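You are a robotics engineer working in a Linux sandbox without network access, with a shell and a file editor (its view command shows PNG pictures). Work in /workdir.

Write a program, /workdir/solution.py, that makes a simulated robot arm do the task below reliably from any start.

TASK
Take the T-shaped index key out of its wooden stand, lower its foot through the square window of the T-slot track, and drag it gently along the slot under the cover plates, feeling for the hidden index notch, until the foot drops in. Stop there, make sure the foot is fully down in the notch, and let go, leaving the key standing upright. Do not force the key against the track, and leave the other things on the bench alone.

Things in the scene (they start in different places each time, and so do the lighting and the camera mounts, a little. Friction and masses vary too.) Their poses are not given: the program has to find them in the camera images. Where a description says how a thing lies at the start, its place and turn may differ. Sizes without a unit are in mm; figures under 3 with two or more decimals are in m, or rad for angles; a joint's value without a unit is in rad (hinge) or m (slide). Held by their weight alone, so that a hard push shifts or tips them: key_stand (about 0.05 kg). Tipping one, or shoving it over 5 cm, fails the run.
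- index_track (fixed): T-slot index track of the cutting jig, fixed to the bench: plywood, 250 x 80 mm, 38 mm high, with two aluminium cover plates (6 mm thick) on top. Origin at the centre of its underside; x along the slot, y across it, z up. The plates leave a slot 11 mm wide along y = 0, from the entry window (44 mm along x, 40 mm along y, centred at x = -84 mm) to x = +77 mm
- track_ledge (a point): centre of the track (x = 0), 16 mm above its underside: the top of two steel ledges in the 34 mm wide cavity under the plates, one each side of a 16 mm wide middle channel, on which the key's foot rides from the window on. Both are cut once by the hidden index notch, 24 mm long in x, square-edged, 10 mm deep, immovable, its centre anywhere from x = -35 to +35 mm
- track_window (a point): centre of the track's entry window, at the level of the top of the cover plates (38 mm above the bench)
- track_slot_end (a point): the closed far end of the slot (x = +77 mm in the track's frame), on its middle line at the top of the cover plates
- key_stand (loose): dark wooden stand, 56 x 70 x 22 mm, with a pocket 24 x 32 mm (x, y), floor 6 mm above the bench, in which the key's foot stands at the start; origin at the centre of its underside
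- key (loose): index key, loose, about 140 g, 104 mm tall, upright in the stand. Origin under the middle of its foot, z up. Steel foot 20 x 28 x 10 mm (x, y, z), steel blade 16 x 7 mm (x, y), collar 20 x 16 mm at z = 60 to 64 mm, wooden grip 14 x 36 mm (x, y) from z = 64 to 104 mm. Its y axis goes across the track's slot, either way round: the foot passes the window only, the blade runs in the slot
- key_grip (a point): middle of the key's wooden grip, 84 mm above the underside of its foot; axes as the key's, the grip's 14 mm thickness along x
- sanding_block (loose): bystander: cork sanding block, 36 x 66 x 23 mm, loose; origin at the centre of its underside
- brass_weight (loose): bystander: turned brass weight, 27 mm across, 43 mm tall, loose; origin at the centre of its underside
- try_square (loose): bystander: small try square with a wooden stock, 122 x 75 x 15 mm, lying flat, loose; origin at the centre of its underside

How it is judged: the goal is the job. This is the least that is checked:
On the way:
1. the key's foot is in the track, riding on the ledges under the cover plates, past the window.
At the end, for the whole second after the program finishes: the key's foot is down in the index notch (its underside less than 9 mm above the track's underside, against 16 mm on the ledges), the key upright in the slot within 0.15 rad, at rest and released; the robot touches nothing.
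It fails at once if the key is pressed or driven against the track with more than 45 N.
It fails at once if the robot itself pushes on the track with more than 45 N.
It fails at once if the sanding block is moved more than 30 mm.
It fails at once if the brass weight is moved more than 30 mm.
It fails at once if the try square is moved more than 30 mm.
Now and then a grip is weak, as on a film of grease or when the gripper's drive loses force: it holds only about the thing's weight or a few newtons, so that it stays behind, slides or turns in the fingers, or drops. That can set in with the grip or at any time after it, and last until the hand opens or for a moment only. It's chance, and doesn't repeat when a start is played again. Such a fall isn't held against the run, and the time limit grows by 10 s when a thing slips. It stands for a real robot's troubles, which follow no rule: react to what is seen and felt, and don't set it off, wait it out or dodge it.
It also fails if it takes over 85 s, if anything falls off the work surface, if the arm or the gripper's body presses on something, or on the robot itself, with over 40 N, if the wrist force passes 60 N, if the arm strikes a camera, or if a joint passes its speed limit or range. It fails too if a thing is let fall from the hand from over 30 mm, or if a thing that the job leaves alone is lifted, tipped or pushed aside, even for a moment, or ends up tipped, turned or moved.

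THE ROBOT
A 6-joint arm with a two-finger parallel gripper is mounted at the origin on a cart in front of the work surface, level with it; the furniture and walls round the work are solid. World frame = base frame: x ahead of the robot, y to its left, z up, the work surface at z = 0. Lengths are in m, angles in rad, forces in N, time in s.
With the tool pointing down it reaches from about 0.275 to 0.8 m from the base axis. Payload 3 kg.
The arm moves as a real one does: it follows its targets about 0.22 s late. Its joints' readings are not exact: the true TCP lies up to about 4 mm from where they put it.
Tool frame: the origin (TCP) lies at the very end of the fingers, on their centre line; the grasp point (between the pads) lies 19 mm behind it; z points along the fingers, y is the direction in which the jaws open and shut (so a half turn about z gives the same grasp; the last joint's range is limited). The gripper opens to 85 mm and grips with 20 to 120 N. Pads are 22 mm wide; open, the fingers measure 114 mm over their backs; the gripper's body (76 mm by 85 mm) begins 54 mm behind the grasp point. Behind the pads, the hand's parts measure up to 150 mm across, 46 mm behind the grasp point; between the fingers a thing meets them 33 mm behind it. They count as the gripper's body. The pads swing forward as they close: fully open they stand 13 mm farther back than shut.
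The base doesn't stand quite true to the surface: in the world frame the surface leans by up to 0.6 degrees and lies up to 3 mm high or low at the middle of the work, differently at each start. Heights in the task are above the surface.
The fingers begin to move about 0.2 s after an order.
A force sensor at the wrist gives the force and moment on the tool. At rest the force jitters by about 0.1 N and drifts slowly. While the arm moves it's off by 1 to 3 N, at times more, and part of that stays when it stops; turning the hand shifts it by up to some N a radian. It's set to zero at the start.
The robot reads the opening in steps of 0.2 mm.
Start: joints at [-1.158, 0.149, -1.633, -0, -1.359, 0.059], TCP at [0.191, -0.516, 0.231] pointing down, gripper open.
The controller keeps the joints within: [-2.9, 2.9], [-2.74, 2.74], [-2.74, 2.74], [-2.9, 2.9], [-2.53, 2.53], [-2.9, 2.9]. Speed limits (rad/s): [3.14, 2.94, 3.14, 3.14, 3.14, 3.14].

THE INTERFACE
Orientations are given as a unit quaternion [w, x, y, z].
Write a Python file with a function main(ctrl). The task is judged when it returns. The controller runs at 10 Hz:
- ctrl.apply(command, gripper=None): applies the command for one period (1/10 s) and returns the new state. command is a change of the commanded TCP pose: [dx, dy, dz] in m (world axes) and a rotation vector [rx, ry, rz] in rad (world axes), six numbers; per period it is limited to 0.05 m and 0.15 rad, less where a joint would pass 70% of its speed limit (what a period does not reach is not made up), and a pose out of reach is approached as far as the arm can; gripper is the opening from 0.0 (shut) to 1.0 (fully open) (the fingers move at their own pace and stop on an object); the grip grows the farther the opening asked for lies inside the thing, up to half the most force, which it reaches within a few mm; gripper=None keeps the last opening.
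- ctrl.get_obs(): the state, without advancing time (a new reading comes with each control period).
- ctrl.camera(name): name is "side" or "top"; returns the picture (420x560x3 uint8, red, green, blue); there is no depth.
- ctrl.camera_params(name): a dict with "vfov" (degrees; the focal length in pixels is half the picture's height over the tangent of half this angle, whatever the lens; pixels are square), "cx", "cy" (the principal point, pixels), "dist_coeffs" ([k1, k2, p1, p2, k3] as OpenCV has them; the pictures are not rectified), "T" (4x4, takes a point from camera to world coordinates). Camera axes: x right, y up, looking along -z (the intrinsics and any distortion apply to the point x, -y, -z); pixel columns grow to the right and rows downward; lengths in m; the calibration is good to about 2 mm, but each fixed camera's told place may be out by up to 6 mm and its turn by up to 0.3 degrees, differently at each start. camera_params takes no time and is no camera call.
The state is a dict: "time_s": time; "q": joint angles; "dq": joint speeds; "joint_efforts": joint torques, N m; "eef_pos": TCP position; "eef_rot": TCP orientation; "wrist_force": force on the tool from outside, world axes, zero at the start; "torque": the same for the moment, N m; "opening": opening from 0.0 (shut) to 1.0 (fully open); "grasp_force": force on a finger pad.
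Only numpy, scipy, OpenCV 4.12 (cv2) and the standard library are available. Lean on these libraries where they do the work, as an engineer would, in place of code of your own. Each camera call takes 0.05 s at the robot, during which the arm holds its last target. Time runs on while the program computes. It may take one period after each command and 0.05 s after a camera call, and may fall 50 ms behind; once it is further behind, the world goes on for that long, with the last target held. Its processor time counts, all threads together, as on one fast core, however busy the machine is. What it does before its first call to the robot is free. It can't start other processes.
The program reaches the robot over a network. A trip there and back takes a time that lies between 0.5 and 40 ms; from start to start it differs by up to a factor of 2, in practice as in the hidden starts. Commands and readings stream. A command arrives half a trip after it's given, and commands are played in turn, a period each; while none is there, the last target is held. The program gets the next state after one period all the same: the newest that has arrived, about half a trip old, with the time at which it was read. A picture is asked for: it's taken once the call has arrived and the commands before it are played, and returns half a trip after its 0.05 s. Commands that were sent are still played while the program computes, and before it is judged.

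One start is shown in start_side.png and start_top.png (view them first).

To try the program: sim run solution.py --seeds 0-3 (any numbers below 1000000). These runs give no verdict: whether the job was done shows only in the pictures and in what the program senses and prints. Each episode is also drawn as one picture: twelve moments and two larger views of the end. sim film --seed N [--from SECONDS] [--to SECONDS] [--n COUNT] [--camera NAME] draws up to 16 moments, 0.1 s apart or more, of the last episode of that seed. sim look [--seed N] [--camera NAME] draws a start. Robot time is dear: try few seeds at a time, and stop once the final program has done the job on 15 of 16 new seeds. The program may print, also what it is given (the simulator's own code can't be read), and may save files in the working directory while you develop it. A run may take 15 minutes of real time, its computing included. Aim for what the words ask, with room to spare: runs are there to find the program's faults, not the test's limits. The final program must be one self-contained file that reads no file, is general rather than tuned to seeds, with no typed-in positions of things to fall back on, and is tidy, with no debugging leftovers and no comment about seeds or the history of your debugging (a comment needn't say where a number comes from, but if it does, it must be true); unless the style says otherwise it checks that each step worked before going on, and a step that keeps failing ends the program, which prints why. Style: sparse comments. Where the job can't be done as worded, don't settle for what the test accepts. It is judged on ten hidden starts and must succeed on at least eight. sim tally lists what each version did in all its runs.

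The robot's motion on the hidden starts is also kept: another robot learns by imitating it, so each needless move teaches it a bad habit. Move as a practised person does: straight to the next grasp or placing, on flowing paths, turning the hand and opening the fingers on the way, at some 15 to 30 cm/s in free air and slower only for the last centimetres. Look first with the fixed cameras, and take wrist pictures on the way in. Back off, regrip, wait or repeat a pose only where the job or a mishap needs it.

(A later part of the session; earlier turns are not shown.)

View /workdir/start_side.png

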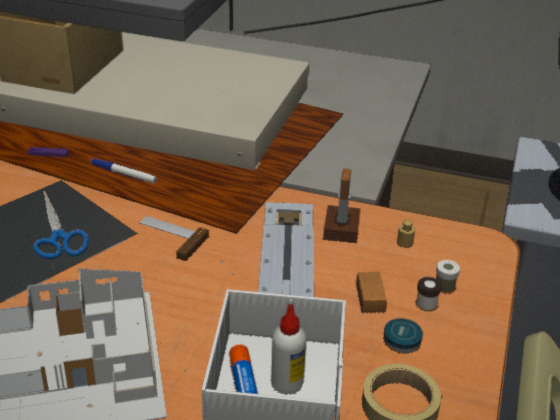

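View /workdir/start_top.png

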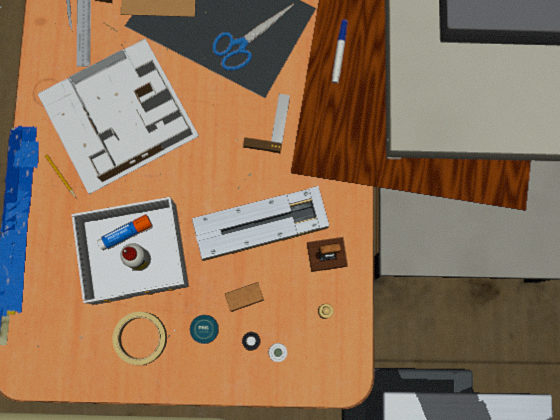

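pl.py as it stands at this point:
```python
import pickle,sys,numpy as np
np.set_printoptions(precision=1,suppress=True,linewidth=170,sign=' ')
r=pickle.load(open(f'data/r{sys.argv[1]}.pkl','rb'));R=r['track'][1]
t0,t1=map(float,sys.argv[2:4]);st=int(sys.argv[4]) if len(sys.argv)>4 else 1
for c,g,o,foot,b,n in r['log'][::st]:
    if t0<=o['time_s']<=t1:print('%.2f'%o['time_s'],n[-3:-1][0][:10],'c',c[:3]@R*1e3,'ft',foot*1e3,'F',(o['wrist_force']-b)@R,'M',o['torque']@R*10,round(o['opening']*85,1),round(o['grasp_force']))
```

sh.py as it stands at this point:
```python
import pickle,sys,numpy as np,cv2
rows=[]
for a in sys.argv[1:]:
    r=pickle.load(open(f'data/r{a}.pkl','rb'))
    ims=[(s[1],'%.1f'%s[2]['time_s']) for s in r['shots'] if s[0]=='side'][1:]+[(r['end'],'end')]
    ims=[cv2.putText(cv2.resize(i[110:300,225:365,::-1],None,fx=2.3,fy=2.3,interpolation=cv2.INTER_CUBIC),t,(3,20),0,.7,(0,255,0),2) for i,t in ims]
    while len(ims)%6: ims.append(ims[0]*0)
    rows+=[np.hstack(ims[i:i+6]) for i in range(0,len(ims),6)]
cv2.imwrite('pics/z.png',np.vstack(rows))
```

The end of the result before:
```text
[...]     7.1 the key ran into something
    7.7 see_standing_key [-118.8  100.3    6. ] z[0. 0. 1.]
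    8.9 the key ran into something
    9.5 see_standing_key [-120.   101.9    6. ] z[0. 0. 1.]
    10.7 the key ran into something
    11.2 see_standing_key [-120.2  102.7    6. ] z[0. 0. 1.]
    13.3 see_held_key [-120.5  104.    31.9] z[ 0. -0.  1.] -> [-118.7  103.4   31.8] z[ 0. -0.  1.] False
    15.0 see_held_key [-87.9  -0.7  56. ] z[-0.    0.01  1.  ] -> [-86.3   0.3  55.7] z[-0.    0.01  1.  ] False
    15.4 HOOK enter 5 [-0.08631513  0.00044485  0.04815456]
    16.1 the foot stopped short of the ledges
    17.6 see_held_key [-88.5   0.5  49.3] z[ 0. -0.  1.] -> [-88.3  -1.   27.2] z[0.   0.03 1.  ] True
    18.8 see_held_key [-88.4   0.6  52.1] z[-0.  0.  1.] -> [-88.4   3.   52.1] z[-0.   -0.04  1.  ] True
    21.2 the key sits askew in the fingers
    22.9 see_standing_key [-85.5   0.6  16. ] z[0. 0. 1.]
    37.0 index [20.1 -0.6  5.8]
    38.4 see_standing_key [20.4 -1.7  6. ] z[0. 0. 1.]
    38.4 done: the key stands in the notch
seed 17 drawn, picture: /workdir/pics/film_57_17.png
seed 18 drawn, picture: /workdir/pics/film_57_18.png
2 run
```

```bash
cd /workdir; python3 pl.py 219859512 4.6 7.3; python3 pl.py 219859512 15.2 17.2; python3 pl.py 219859512 23 27.5 2; echo; python3 pl.py 219818432 10 27.3 2; python3 sh.py 219859512 219818432
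```

View /workdir/pics/z.png

```text
4.63 pick c [ 0.  0.  0.] ft [ 0.  0.  0.] F [-0.7 -0.7  0.1] M [-0.1  0.   0.3] 47.1 0
4.73 pick c [ 0.  0.  0.] ft [ 0.  0.  0.] F [-0.   0.5  0.8] M [ 0.1 -0.   0.2] 47.1 0
4.83 pick c [ 0.  0.  0.] ft [ 0.  0.  0.] F [ 0.   0.5  1.4] M [ 0.   0.1  0.1] 47.1 0
4.93 pick c [ 0.   0.   0.5] ft [ 0.  0.  0.] F [ 0.2  0.5  1.3] M [-0.1  0.2  0.2] 37.4 0
5.03 pick c [ 0.   0.   0.5] ft [ 0.  0.  0.] F [-0.   0.6  1.1] M [ 0.  -0.   0.1] 22.6 0
5.13 pick c [ 0.   0.   0.5] ft [ 0.  0.  0.] F [ 0.8 -0.1 12.8] M [-3.1 -1.   0.2] 13.2 60
5.23 pick c [ 0.   0.   0.5] ft [ 0.  0.  0.] F [ 0.7 -0.4 12.8] M [-3.  -1.   0.2] 13.2 61
5.33 lift c [ 0.   0.   0.9] ft [-116.8   96.9    6. ] F [ 0.7 -0.3 12.9] M [-2.9 -1.   0.4] 13.2 61
5.43 set_down c [ 0.2 -0.1  4. ] ft [-116.8   96.9    6. ] F [ 0.7 -0.3 13.1] M [-3.1 -0.9  0.4] 13.2 61
5.53 let_go c [ 0.  0.  1.] ft [-116.8   96.9    6. ] F [ 0.6 -0.3 13. ] M [-3.  -1.   0.3] 13.2 61
5.63 let_go c [ 0.  0.  0.] ft [-116.8   96.9    6. ] F [ 1.  -1.7 11.4] M [-6.9 -1.2  0.3] 13.2 60
5.73 let_go c [ 0.  0.  0.] ft [-117.    97.6    6. ] F [-0.5  0.3  1.2] M [-0.  -0.   0.3] 22.6 0
5.83 let_go c [ 0.  0.  0.] ft [-117.7   99.7    6.3] F [ 0.5  0.5  1.6] M [-0.2 -0.   0.1] 37.4 0
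6.02 pick c [-0.5  0.5 -0.9] ft [-117.9  100.4    8.8] F [ 0.6  0.3  1.5] M [ 0.  -0.   0.1] 47.1 0
6.12 pick c [-1.2  1.2 -2.8] ft [-117.6   99.4   10.6] F [ 0.3  0.3  1.5] M [-0.2 -0.1  0.2] 47.1 0
6.22 pick c [-0.6  0.6 -3.1] ft [-117.2   98.2   11.8] F [ 0.2  0.4  1.3] M [ 0.  -0.   0.1] 47.1 0
6.32 pick c [-0.   0.  -1.1] ft [-117.2   98.1   12. ] F [ 0.1  0.9  1.2] M [ 0.2  0.1  0.2] 47.1 0
6.42 pick c [ 0.  0.  0.] ft [-117.1   98.    12. ] F [ 0.3  0.6  1.7] M [-0.3  0.   0.1] 47.1 0
6.52 pick c [ 0.  0.  0.] ft [-116.5   96.1   11.6] F [-0.3 -0.1  1. ] M [ 0.2  0.1  0.1] 47.1 0
6.62 pick c [ 0.  0.  0.] ft [-116.8   97.     9.8] F [-0.4 -0.2  1.1] M [ 0.   0.1  0.2] 47.1 0
6.72 pick c [ 0.   0.   0.5] ft [-117.1   98.     8.6] F [-0.2 -0.4  1.3] M [ 0.1  0.1  0.3] 37.4 0
6.82 pick c [ 0.   0.   0.5] ft [-117.2   98.2    8.1] F [ 0.  -0.5  1. ] M [-0.   0.   0.3] 22.6 0
6.92 pick c [ 0.   0.   0.5] ft [-117.3   98.4    7.9] F [ 0.3 -0.4 20.1] M [-1.4 -0.7  0.3] 12.9 61
7.02 pick c [ 0.   0.   0.5] ft [-117.3   98.4    7.9] F [ 0.5 -0.4 19.9] M [-1.2 -0.5  0.2] 12.9 61
7.12 lift c [ 0.   0.   0.9] ft [-118.9   99.1    6. ] F [ 0.4 -0.4 19.8] M [-1.1 -0.7  0.2] 12.9 61
7.22 set_down c [ 0.1 -0.1  4. ] ft [-118.9   99.1    6. ] F [ 0.4 -0.5 19.9] M [-1.2 -0.6  0.2] 12.9 61
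15.20 line_up c [ 0.  -0.2 -2.3] ft [-86.6   1.2  53.4] F [-0.9  0.4  0.2] M [ 0.  -0.1  0.1] 13.2 58
15.30 line_up c [ 0.  -0.3 -2.4] ft [-86.8   1.9  51.5] F [-0.4  0.6  0.1] M [ 0.1  0.  -0. ] 13.2 58
15.40 line_up c [ 0.  -0.2 -2.3] ft [-86.8   2.   49.9] F [-1.   0.8 -0.1] M [-0.2  0.1  0.2] 13.2 58
15.50 line_up c [ 0.  -0.2 -1.4] ft [-86.3   0.4  48.2] F [-0.   0.9  0.2] M [ 0.1 -0.1  0.1] 13.2 58
15.60 steer c [ 0.2  0.3 -1.1] ft [-86.   -0.6  46.3] F [-0.4 -0.4 -0.2] M [ 0.  -0.1  0.1] 13.2 58
15.70 steer c [ 0.2  0.4 -1.1] ft [-85.7  -1.5  44.6] F [-0.3 -0.6  1.3] M [ 0.1 -0.1  0.1] 14.3 0
15.80 steer c [ 0.2  0.4 -1.1] ft [-85.4  -2.3  43.5] F [ 0.  -0.9  1.5] M [-0.3 -0.7  0.1] 14.3 0
15.90 steer c [ 0.2 -0.1 -1.1] ft [-85.5  -2.2  42.1] F [-0.3  0.   1.8] M [-0.1 -0.2  0.2] 14.3 0
16.00 steer c [ 0.2 -0.7 -1.1] ft [-85.9  -0.8  40. ] F [-0.3 -0.5  1.8] M [ 0.1 -0.3  0.2] 14.3 0
16.10 steer c [ 0.2 -0.4 -1.1] ft [-86.2   0.1  38.3] F [  1.    1.2  24.9] M [ 3.9 -2.4 -0.2] 12.0 62
16.20 enter c [ 0.  0.  3.] ft [-86.1  -0.3  37.9] F [  0.9   2.6  36.3] M [ 7.  -2.3 -0.2] 12.0 63
16.30 enter c [-0.7  0.   3.2] ft [-86.   -0.6  37.8] F [  1.    2.9  41.5] M [ 7.3 -2.5 -0.2] 12.0 64
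16.40 enter c [-0.8  0.   3.6] ft [-86.   -0.7  37.8] F [  0.8   3.2  38.3] M [ 7.5 -1.9 -0.1] 12.0 63
16.50 enter c [-0.6  0.   3. ] ft [-86.   -0.7  37.8] F [  0.9   2.4  28.2] M [ 6.7 -2.2 -0.1] 12.0 62
16.60 enter c [-0.5  0.   2.1] ft [-86.   -0.7  37.9] F [ 0.8 -1.8 14.9] M [-3.3 -3.8 -0.1] 12.0 60
16.70 enter c [-0.3  0.   1.3] ft [-86.3   0.5  38. ] F [ 0.3 -2.1  7.3] M [-3.2 -1.3  0.1] 12.0 59
16.80 enter c [-0.1  0.   0.4] ft [-86.9   2.1  38.1] F [-0.6 -1.9 -1.8] M [-6.1 -0.1  0.3] 12.0 59
16.90 enter c [ 0.  0.  0.] ft [-87.5   3.9  38.9] F [-0.4 -0.8 -0.7] M [-2.6 -0.1  0.2] 12.0 59
17.00 enter c [ 0.  0.  0.] ft [-88.    3.2  42.6] F [ 0.2  0.1  0.3] M [-0.1  0.1  0. ] 12.0 59
17.10 enter c [ 0.  0.  0.] ft [-88.3   2.   46.5] F [-0.5 -0.5  0.3] M [-0.1 -0.   0.1] 12.0 59
23.07 pick c [-0.2 -0.3 -4.1] ft [-85.1   1.   15.5] F [ 0.3 -0.5  1.3] M [ 0.1  0.1  0. ] 47.1 0
23.27 pick c [-0.2 -0.2 -6.9] ft [-85.5   2.1  13.2] F [-0.1  0.5  1.2] M [ 0.2 -0.1  0. ] 47.1 0
23.47 pick c [-0.  -0.  -1.4] ft [-85.6   3.2   3.4] F [-0.3  0.9  1.5] M [-0.  -0.   0.1] 47.1 0
23.67 pick c [ 0.  0.  0.] ft [-84.    5.7  -7.6] F [ 0.3  0.7  1.2] M [ 0.2  0.   0. ] 47.1 0
23.87 pick c [ 0.   0.   0.5] ft [-85.    4.7 -10. ] F [-0.2  0.3  1.1] M [-0.   0.   0.1] 37.4 0
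24.07 pick c [ 0.   0.   0.5] ft [-85.4   2.9  -9.2] F [ 0.   0.8  0.1] M [ 0.2  0.   0.2] 13.2 59
24.27 back_up c [ 0.  0.  1.] ft [-85.5   0.6  16. ] F [-0.1  0.4 -0.2] M [-0.1 -0.1  0.2] 13.2 59
24.47 back_up c [-0.1 -0.1  1.4] ft [-85.3  -0.   16.5] F [-0.   0.4 -0.2] M [-0.1 -0.   0.1] 13.2 59
24.67 back_up c [-0.1 -0.1  1.5] ft [-85.6   0.9  17.2] F [ 0.2  0.5 -0.3] M [-0.2 -0.   0.3] 13.2 59
24.87 back_up c [-0.1 -0.1  1.1] ft [-85.7   1.3  20. ] F [ 0.4 -0.2 -0.3] M [-0.2  0.1 -0. ] 13.2 59
25.07 back_up c [-0.  -0.   0.5] ft [-86.1   0.2  24.6] F [-0.1 -0.2 -0.1] M [-0.1  0.1  0.1] 13.2 59
25.27 back_up c [ 0.  0.  0.] ft [-86.3  -0.   26.9] F [ 0.1  0.3 -0.1] M [-0.1 -0.   0. ] 13.2 59
25.47 back_up c [ 0.  0.  0.] ft [-86.3  -0.1  27.8] F [ 0.2  0.4 -0.2] M [-0.  0.  0.] 13.2 59
25.67 steer c [ 0.2  0.  -1.1] ft [-86.3  -0.1  28. ] F [ 0.2  0.2 -0.1] M [-0.   0.1  0.1] 13.2 59
25.87 steer c [ 0.2  0.  -1.1] ft [-86.3  -0.   28. ] F [ 0.1  0.1 -0.1] M [-0.1  0.2  0.1] 13.2 59
26.07 steer c [ 0.2  0.  -1.1] ft [-86.3  -0.1  27.9] F [ 0.1  0.5 -0.2] M [-0.2  0.  -0. ] 13.2 59
26.27 steer c [ 0.2  0.4 -1.1] ft [-85.5  -2.6  27.2] F [-0.   1.7  0.3] M [ 3.8  0.   0.4] 13.2 59
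26.47 steer c [ 0.8 -0.1 -0.2] ft [-85.6  -2.4  23.5] F [-0.2 -0.2 -0.5] M [-0.   0.1  0. ] 13.2 59
26.67 steer c [ 1.4 -0.5 -0.3] ft [-85.9  -0.1  20.1] F [-0.4  0.7  0.1] M [-0.1 -0.1  0.2] 13.2 59
26.87 steer c [ 1.6 -0.4 -0.2] ft [-83.3   1.2  18.2] F [ 0.5 -0.3  0.3] M [-0.   0.1  0. ] 13.2 59
27.07 steer c [ 1.6 -0.4 -0. ] ft [-80.7   3.   15.8] F [-0.2  0.3 -0. ] M [-0.2 -0.   0.1] 13.2 59
27.27 steer c [ 1.6  0.6 -0.2] ft [-77.    1.   16.2] F [-0.1 -0.  -0.5] M [-0.1  0.2  0.2] 13.2 59
27.47 steer c [ 1.6  0.1 -0.2] ft [-73.4  -0.4  16.9] F [ 0.1  0.  -0.1] M [-0.1  0.1  0. ] 13.2 59

10.08 steer c [ 0.2  0.3 -1.1] ft [-84.6  -3.2  37.9] F [ 0.1 -0.2 -0.3] M [-0.2 -0.1  0.1] 12.9 63
10.28 steer c [ 0.2 -0.8 -1.1] ft [-85.4  -1.1  34.4] F [ 0.  -0.1 -0. ] M [-0.  -0.   0.2] 12.9 63
10.48 steer c [ 0.2 -0.  -1.1] ft [-85.7  -0.2  31.4] F [ 0.4 -0.   0.1] M [-0.1 -0.1 -0. ] 12.9 63
10.68 steer c [ 0.2 -0.1 -1.1] ft [-84.9  -0.2  28.6] F [-0.1 -0.3  0.1] M [ 0. -0.  0.] 12.9 63
10.88 steer c [ 0.2  0.1 -1.1] ft [-83.3  -0.4  26.7] F [-0.1  0.2  0.7] M [-0.1  0.1 -0. ] 12.9 63
11.08 steer c [ 0.2 -0.2 -1.1] ft [-82.6  -0.2  24.5] F [-0.4  0.4 -0.4] M [ 0.1  0.1  0. ] 12.9 63
11.28 steer c [ 0.5  0.  -0.2] ft [-82.3   0.1  22.1] F [-0.  -0.2 -0.2] M [-0.3 -0.   0. ] 12.9 63
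11.48 steer c [ 1.1  0.   0.3] ft [-81.9  -0.2  20.9] F [-2.5  0.5 16.5] M [ 1.2  7.  -0. ] 12.9 66
11.68 steer c [ 1.6  0.1  0.3] ft [-80.9  -0.4  20.9] F [-4.5 -1.2 29.6] M [-2.7 11.9 -0. ] 12.9 68
11.88 steer c [ 1.6 -0.2  0.6] ft [-79.3   0.1  20.8] F [-4.2 -0.9 27.9] M [-0.9 11.8  0. ] 12.9 67
12.08 steer c [ 1.6  0.1  0.5] ft [-76.3   0.2  20.8] F [-3.5  0.3 24. ] M [ 1.2 10.4 -0. ] 12.9 67
12.28 steer c [ 1.6  0.1  0.4] ft [-72.9  -0.1  20.9] F [-2.5 -0.2 17.7] M [ 0.6  7.3  0.1] 12.9 66
12.48 steer c [ 1.6 -0.   0.2] ft [-69.5  -0.1  20.9] F [-1.9 -0.6 12.4] M [-0.6  4.7  0. ] 12.9 65
12.68 steer c [ 1.6 -0.2  0.1] ft [-66.4   0.6  20.9] F [-1.8 -0.3  9.3] M [-0.3  4.6  0.1] 12.9 65
12.88 steer c [ 1.6 -0.   0.1] ft [-63.3   0.9  20.9] F [-0.9  0.4  8. ] M [-0.1  3.9  0.1] 12.9 64
13.08 steer c [ 1.6  0.   0. ] ft [-60.2   0.9  20.9] F [-1.3  0.3  7. ] M [-0.2  3.5  0.1] 12.9 64
13.28 steer c [ 1.6 -0.   0. ] ft [-57.    0.9  20.9] F [-1.  -0.3  6.3] M [-0.3  3.4  0.1] 12.9 64
13.48 steer c [ 1.6 -0.1 -0.1] ft [-53.8   1.   20.9] F [-0.2 -0.2 -0. ] M [-0.   0.1  0.2] 12.9 63
13.68 steer c [ 1.6  0.4 -0.1] ft [-50.1   0.6  22.2] F [ 0.1  0.   0.2] M [-0.2 -0.  -0.1] 12.9 63
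13.88 steer c [ 1.   0.1 -0.1] ft [-46.5  -0.5  23.3] F [ 0.  -0.1  0. ] M [-0.1 -0.1 -0. ] 12.9 63
14.08 steer c [ 1.  -0.1 -0.2] ft [-43.4  -0.1  23.4] F [-0.1 -0.1 -0.3] M [-0.   0.1  0. ] 12.9 63
14.28 lower c [ 0.   0.  -0.5] ft [-41.1  -0.1  23.4] F [ 0.   0.1 -0.1] M [-0.1 -0.   0.1] 12.9 63
14.48 lower c [ 0.   0.  -0.7] ft [-40.1   0.1  22.8] F [ 0.   0.2 -0.1] M [-0.1 -0.1 -0.1] 12.9 63
14.68 lower c [ 0.   0.  -0.9] ft [-40.2   0.5  22. ] F [-0.   0.1 -0.1] M [-0.  0. -0.] 12.9 63
14.88 lower c [ 0.   0.  -0.9] ft [-40.2   0.7  21. ] F [-0.6  1.1 11.6] M [ 2.4  2.  -0.1] 12.9 65
15.08 back_up c [ 0.  0.  1.] ft [-39.6  -0.7  20.8] F [-0.9  2.1 18.4] M [ 4.7  3.2  0. ] 12.9 66
15.28 back_up c [ 0.  0.  1.] ft [-39.5  -0.8  20.8] F [-0.9  2.2 18.4] M [ 4.7  3.2 -0. ] 12.9 66
15.48 back_up c [ 0.  0.  1.] ft [-39.5  -0.8  20.8] F [-0.9  1.2 13.4] M [ 3.3  2.5 -0.1] 12.9 65
15.68 back_up c [ 0.  0.  1.] ft [-39.5  -0.9  20.8] F [-0.7  1.   9.7] M [ 2.5  2.1 -0.1] 12.9 65
15.88 back_up c [-1.1 -0.  -0.3] ft [-39.6  -0.6  20.9] F [ 0.3 -0.3  2.4] M [-0.9 -0.1  0. ] 12.9 63
16.08 back_up c [-1.5 -0.  -0.4] ft [-40.5   1.3  21.6] F [-0.3 -0.5  0.1] M [-0.2 -0.  -0. ] 12.9 63
16.28 back_up c [-1.5 -0.  -0.4] ft [-39.9   0.   25.2] F [ 0.1  0.1  0.2] M [-0.2  0.   0.1] 12.9 63
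16.48 back_up c [-1.5 -0.  -0.4] ft [-40.7  -1.   26.8] F [ 0.2 -0.4  0.2] M [-0.3 -0.2  0.1] 12.9 63
16.68 back_up c [-1.5 -0.  -0.4] ft [-46.2  -0.2  25.7] F [-0.3  0.3  0.2] M [-0.1  0.1  0.1] 12.9 63
16.88 back_up c [-1.5 -0.  -0.4] ft [-50.5   0.1  23.7] F [-0.5 -0.   0.1] M [ 0.   0.1 -0. ] 12.9 63
17.08 back_up c [-1.5 -0.  -0.4] ft [-53.6   0.   22.6] F [ 0.3 -0.4  0. ] M [-0.1 -0.1  0. ] 12.9 63
17.28 back_up c [-1.5 -0.  -0.4] ft [-56.5  -0.1  21.6] F [-0.   0.   0.1] M [ 0.  0.  0.] 12.9 63
17.48 back_up c [-1.  -0.  -0.3] ft [-59.2  -0.3  20.9] F [ 1.4  0.3  6.3] M [ 0.4 -2.1  0. ] 12.9 64
17.68 back_up c [-0.4 -0.  -0.1] ft [-61.6  -0.9  20.9] F [ 1.8 -0.1 10.4] M [ 0.8 -3.7 -0. ] 12.9 65
17.88 back_up c [ 0.  0.  0.] ft [-63.2  -1.4  20.9] F [  1.8   0.2  12. ] M [ 1.1 -4.2 -0. ] 12.9 65
18.08 back_up c [ 0.  0.  0.] ft [-63.9  -1.6  20.9] F [  1.9   0.4  12.4] M [ 1.2 -4.5  0.1] 12.9 65
18.28 steer c [ 0.8 -0.   0.2] ft [-64.   -1.6  20.9] F [ 1.7 -0.6 11.6] M [-0.4 -4.3  0.1] 12.9 65
18.48 steer c [ 1.4 -0.1  0.1] ft [-64.1  -1.5  20.9] F [ 1.3 -1.1 10.2] M [-1.9 -2.7 -0. ] 12.9 65
18.68 steer c [ 1.6  0.   0.1] ft [-64.1  -1.5  20.9] F [ 0.9 -0.9 10.3] M [-1.3 -1.2  0.2] 12.9 65
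18.88 steer c [ 1.6 -0.   0.1] ft [-64.1  -1.4  20.9] F [-1.5 -0.7 10.2] M [-1.3  3.6  0.2] 12.9 65
19.08 steer c [ 1.6 -0.2  0.1] ft [-62.7  -0.9  20.9] F [-1.3  0.2  8.8] M [ 0.1  3.6  0. ] 12.9 65
19.28 steer c [ 1.6 -0.1 -0.1] ft [-59.5  -0.4  21.2] F [-0.1 -0.   0.4] M [-0.4  0.  -0.2] 12.9 63
19.48 steer c [ 1.6 -0.1 -0.1] ft [-52.5  -1.   21.2] F [-0.3 -0.3  3.3] M [-0.2  1.   0. ] 14.1 1
19.68 steer c [ 1.  -0.3 -0.1] ft [-47.4  -0.1  20.3] F [-0.6  0.   3.1] M [-0.1  1.   0. ] 14.1 1
19.88 steer c [ 1.   0.  -0.1] ft [-43.9   0.1  19.9] F [-0.7 -0.1  3.8] M [ 0.   1.2 -0.1] 14.1 1
20.08 steer c [ 1.   0.1 -0.1] ft [-41.6  -0.2  19.8] F [-0.7 -0.4  3.9] M [-0.3  1.5  0.2] 14.1 1
20.28 steer c [ 1.  0. -0.] ft [-39.6  -0.2  19.7] F [-0.7 -0.3  3.8] M [-0.2  1.4  0.1] 14.1 1
20.48 steer c [ 1.  -0.1 -0.1] ft [-37.7  -0.1  19.5] F [-0.9 -0.3  4. ] M [-0.1  1.4  0.2] 14.1 1
20.68 steer c [ 1.  0. -0.] ft [-35.7  -0.1  19.4] F [-1.1 -0.1  3.8] M [-0.1  1.4  0.1] 14.1 1
20.88 steer c [ 1.  -0.  -0.1] ft [-33.6  -0.1  19.3] F [-0.8 -0.2  3.1] M [-0.   1.3 -0. ] 14.1 1
21.08 steer c [ 1.  -0.  -0.1] ft [-31.7  -0.1  19.2] F [-0.3 -0.1  3.1] M [-0.2  1.2 -0. ] 14.1 1
21.28 steer c [ 1.  -0.  -0.1] ft [-29.7  -0.   19. ] F [-0.4  0.1  3.2] M [-0.1  1.1 -0.1] 14.1 1
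21.48 steer c [ 1.   0.  -0.1] ft [-27.6  -0.1  18.9] F [-0.6  0.3  2.8] M [-0.1  1.2  0.2] 14.1 1
21.68 steer c [ 1.   0.  -0.1] ft [-25.7  -0.1  18.7] F [-0.4 -0.2  3.1] M [-0.3  1.2  0.1] 14.1 1
21.88 steer c [ 1.  -0.  -0.1] ft [-23.6  -0.1  18.6] F [ 0.1  0.   3.1] M [-0.2  1.  -0.1] 14.1 1
22.08 steer c [ 1.  -0.  -0.1] ft [-21.7  -0.1  18.5] F [-0.6  0.1  3. ] M [-0.1  1.  -0. ] 14.1 1
22.28 steer c [ 1.  -0.  -0.1] ft [-19.6  -0.1  18.3] F [-0.4 -0.1  3.8] M [-0.1  1.3 -0. ] 14.1 1
22.48 steer c [ 1.   0.  -0.1] ft [-17.6  -0.2  18.3] F [-1.1  0.4  4.5] M [-0.1  1.5 -0. ] 14.1 1
22.68 steer c [ 1.  0. -0.] ft [-15.6  -0.2  18.2] F [-1.2  0.1  6.2] M [-0.1  2.9  0.1] 14.1 3
22.88 steer c [ 1. -0.  0.] ft [-13.6  -0.2  18.2] F [-1.1 -0.4  7. ] M [-0.2  3.   0. ] 14.1 3
23.08 steer c [ 1.  0.  0.] ft [-11.6  -0.2  18.2] F [-1.2 -0.   6.7] M [-0.2  3.1  0.1] 14.1 3
23.28 steer c [ 1. -0.  0.] ft [-9.6 -0.2 18.2] F [-1.7 -0.3  7.5] M [-0.1  3.2  0.1] 14.1 4
23.48 steer c [ 1. -0.  0.] ft [-7.6 -0.2 18.2] F [-1.3 -0.2  7.1] M [-0.3  3.2  0. ] 14.1 4
23.68 steer c [ 1.  0.  0.] ft [-5.6 -0.1 18.2] F [-1.6 -0.6  6.8] M [-0.3  3.3  0.1] 14.1 4
23.88 steer c [ 1.  0.  0.] ft [-3.6 -0.1 18.1] F [-1.  -0.4  6.4] M [-0.5  3.1  0.1] 14.1 4
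24.08 steer c [ 1. -0.  0.] ft [-1.6 -0.  18.1] F [-0.6  0.   4.7] M [-0.4  2.4  0. ] 14.1 3
24.28 steer c [ 1.  -0.1 -0.1] ft [  0.3   0.3  17.7] F [-0.1 -0.2  1.8] M [-0.  -0.2  0. ] 14.1 0
24.48 lower c [ 0.   0.  -0.4] ft [  2.3   0.1  17.7] F [-0.5  0.1  0.8] M [ 0.   0.6  0.1] 14.1 1
24.68 lower c [ 0.   0.  -0.6] ft [  4.    0.   17.8] F [-1.   0.2  4.8] M [ 0.6  2.7  0. ] 14.1 2
24.88 back_up c [ 0.  0.  1.] ft [ 4.3 -0.1 17.7] F [-1.5  0.3  6.6] M [ 0.5  3.1  0. ] 14.1 3
25.08 back_up c [ 0.  0.  1.] ft [ 4.4 -0.1 17.6] F [-1.3  0.2  3.7] M [ 0.5  3.1  0.2] 14.1 3
25.28 back_up c [-1.1  0.  -0.1] ft [  4.4   0.2  17.7] F [-0.2  0.1  0.1] M [-0.3  0.6  0.2] 14.1 1
25.48 back_up c [-1.5  0.  -0.1] ft [  4.    1.   18.1] F [-0.2  0.1  1. ] M [ 0.1  0.4  0. ] 14.1 1
25.68 back_up c [-1.5  0.  -0.1] ft [  4.2   0.6  19.3] F [-1.3  0.1 -0. ] M [ 0.1  2.6 -0.1] 14.1 3
25.88 back_up c [-1.5  0.  -0.1] ft [ 4.  -1.1 23. ] F [ 1.  -0.3  5.4] M [-0.4 -2.   0. ] 14.1 2
26.08 back_up c [-1.5  0.  -0.1] ft [-1.4 -0.6 22.7] F [ 1.9 -0.4  6.7] M [-0.4 -4.4  0.2] 14.1 6
26.28 back_up c [-1.5  0.  -0.1] ft [-4.9 -0.4 22.8] F [  5.7   0.2  11.4] M [  0.8 -15.6   0.3] 14.1 16
26.48 back_up c [-1.5  0.  -0.1] ft [-7.1 -0.8 22.8] F [  8.8   0.7  12.2] M [  2.  -22.8   0.2] 14.1 24
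26.68 back_up c [-1.5  0.  -0.1] ft [-9.3 -1.1 23. ] F [ 10.7   1.1  13.5] M [  2.7 -27.6   0.3] 14.3 33
26.88 set_down c [ 2.6  0.2  3.1] ft [-11.7  -1.4  23. ] F [ 12.4   0.6  15. ] M [  3.  -33.7   0.6] 14.3 41
27.08 let_go c [ 0.  0.  0.] ft [-13.2  -1.4  23.2] F [ 10.6   0.5   2. ] M [  2.2 -28.    0.3] 14.3 40
27.28 let_go c [ 0.  0.  0.] ft [-13.9  -1.7  23.6] F [-0.1  0.1  1.6] M [-0.1  0.1  0.1] 39.9 0
```

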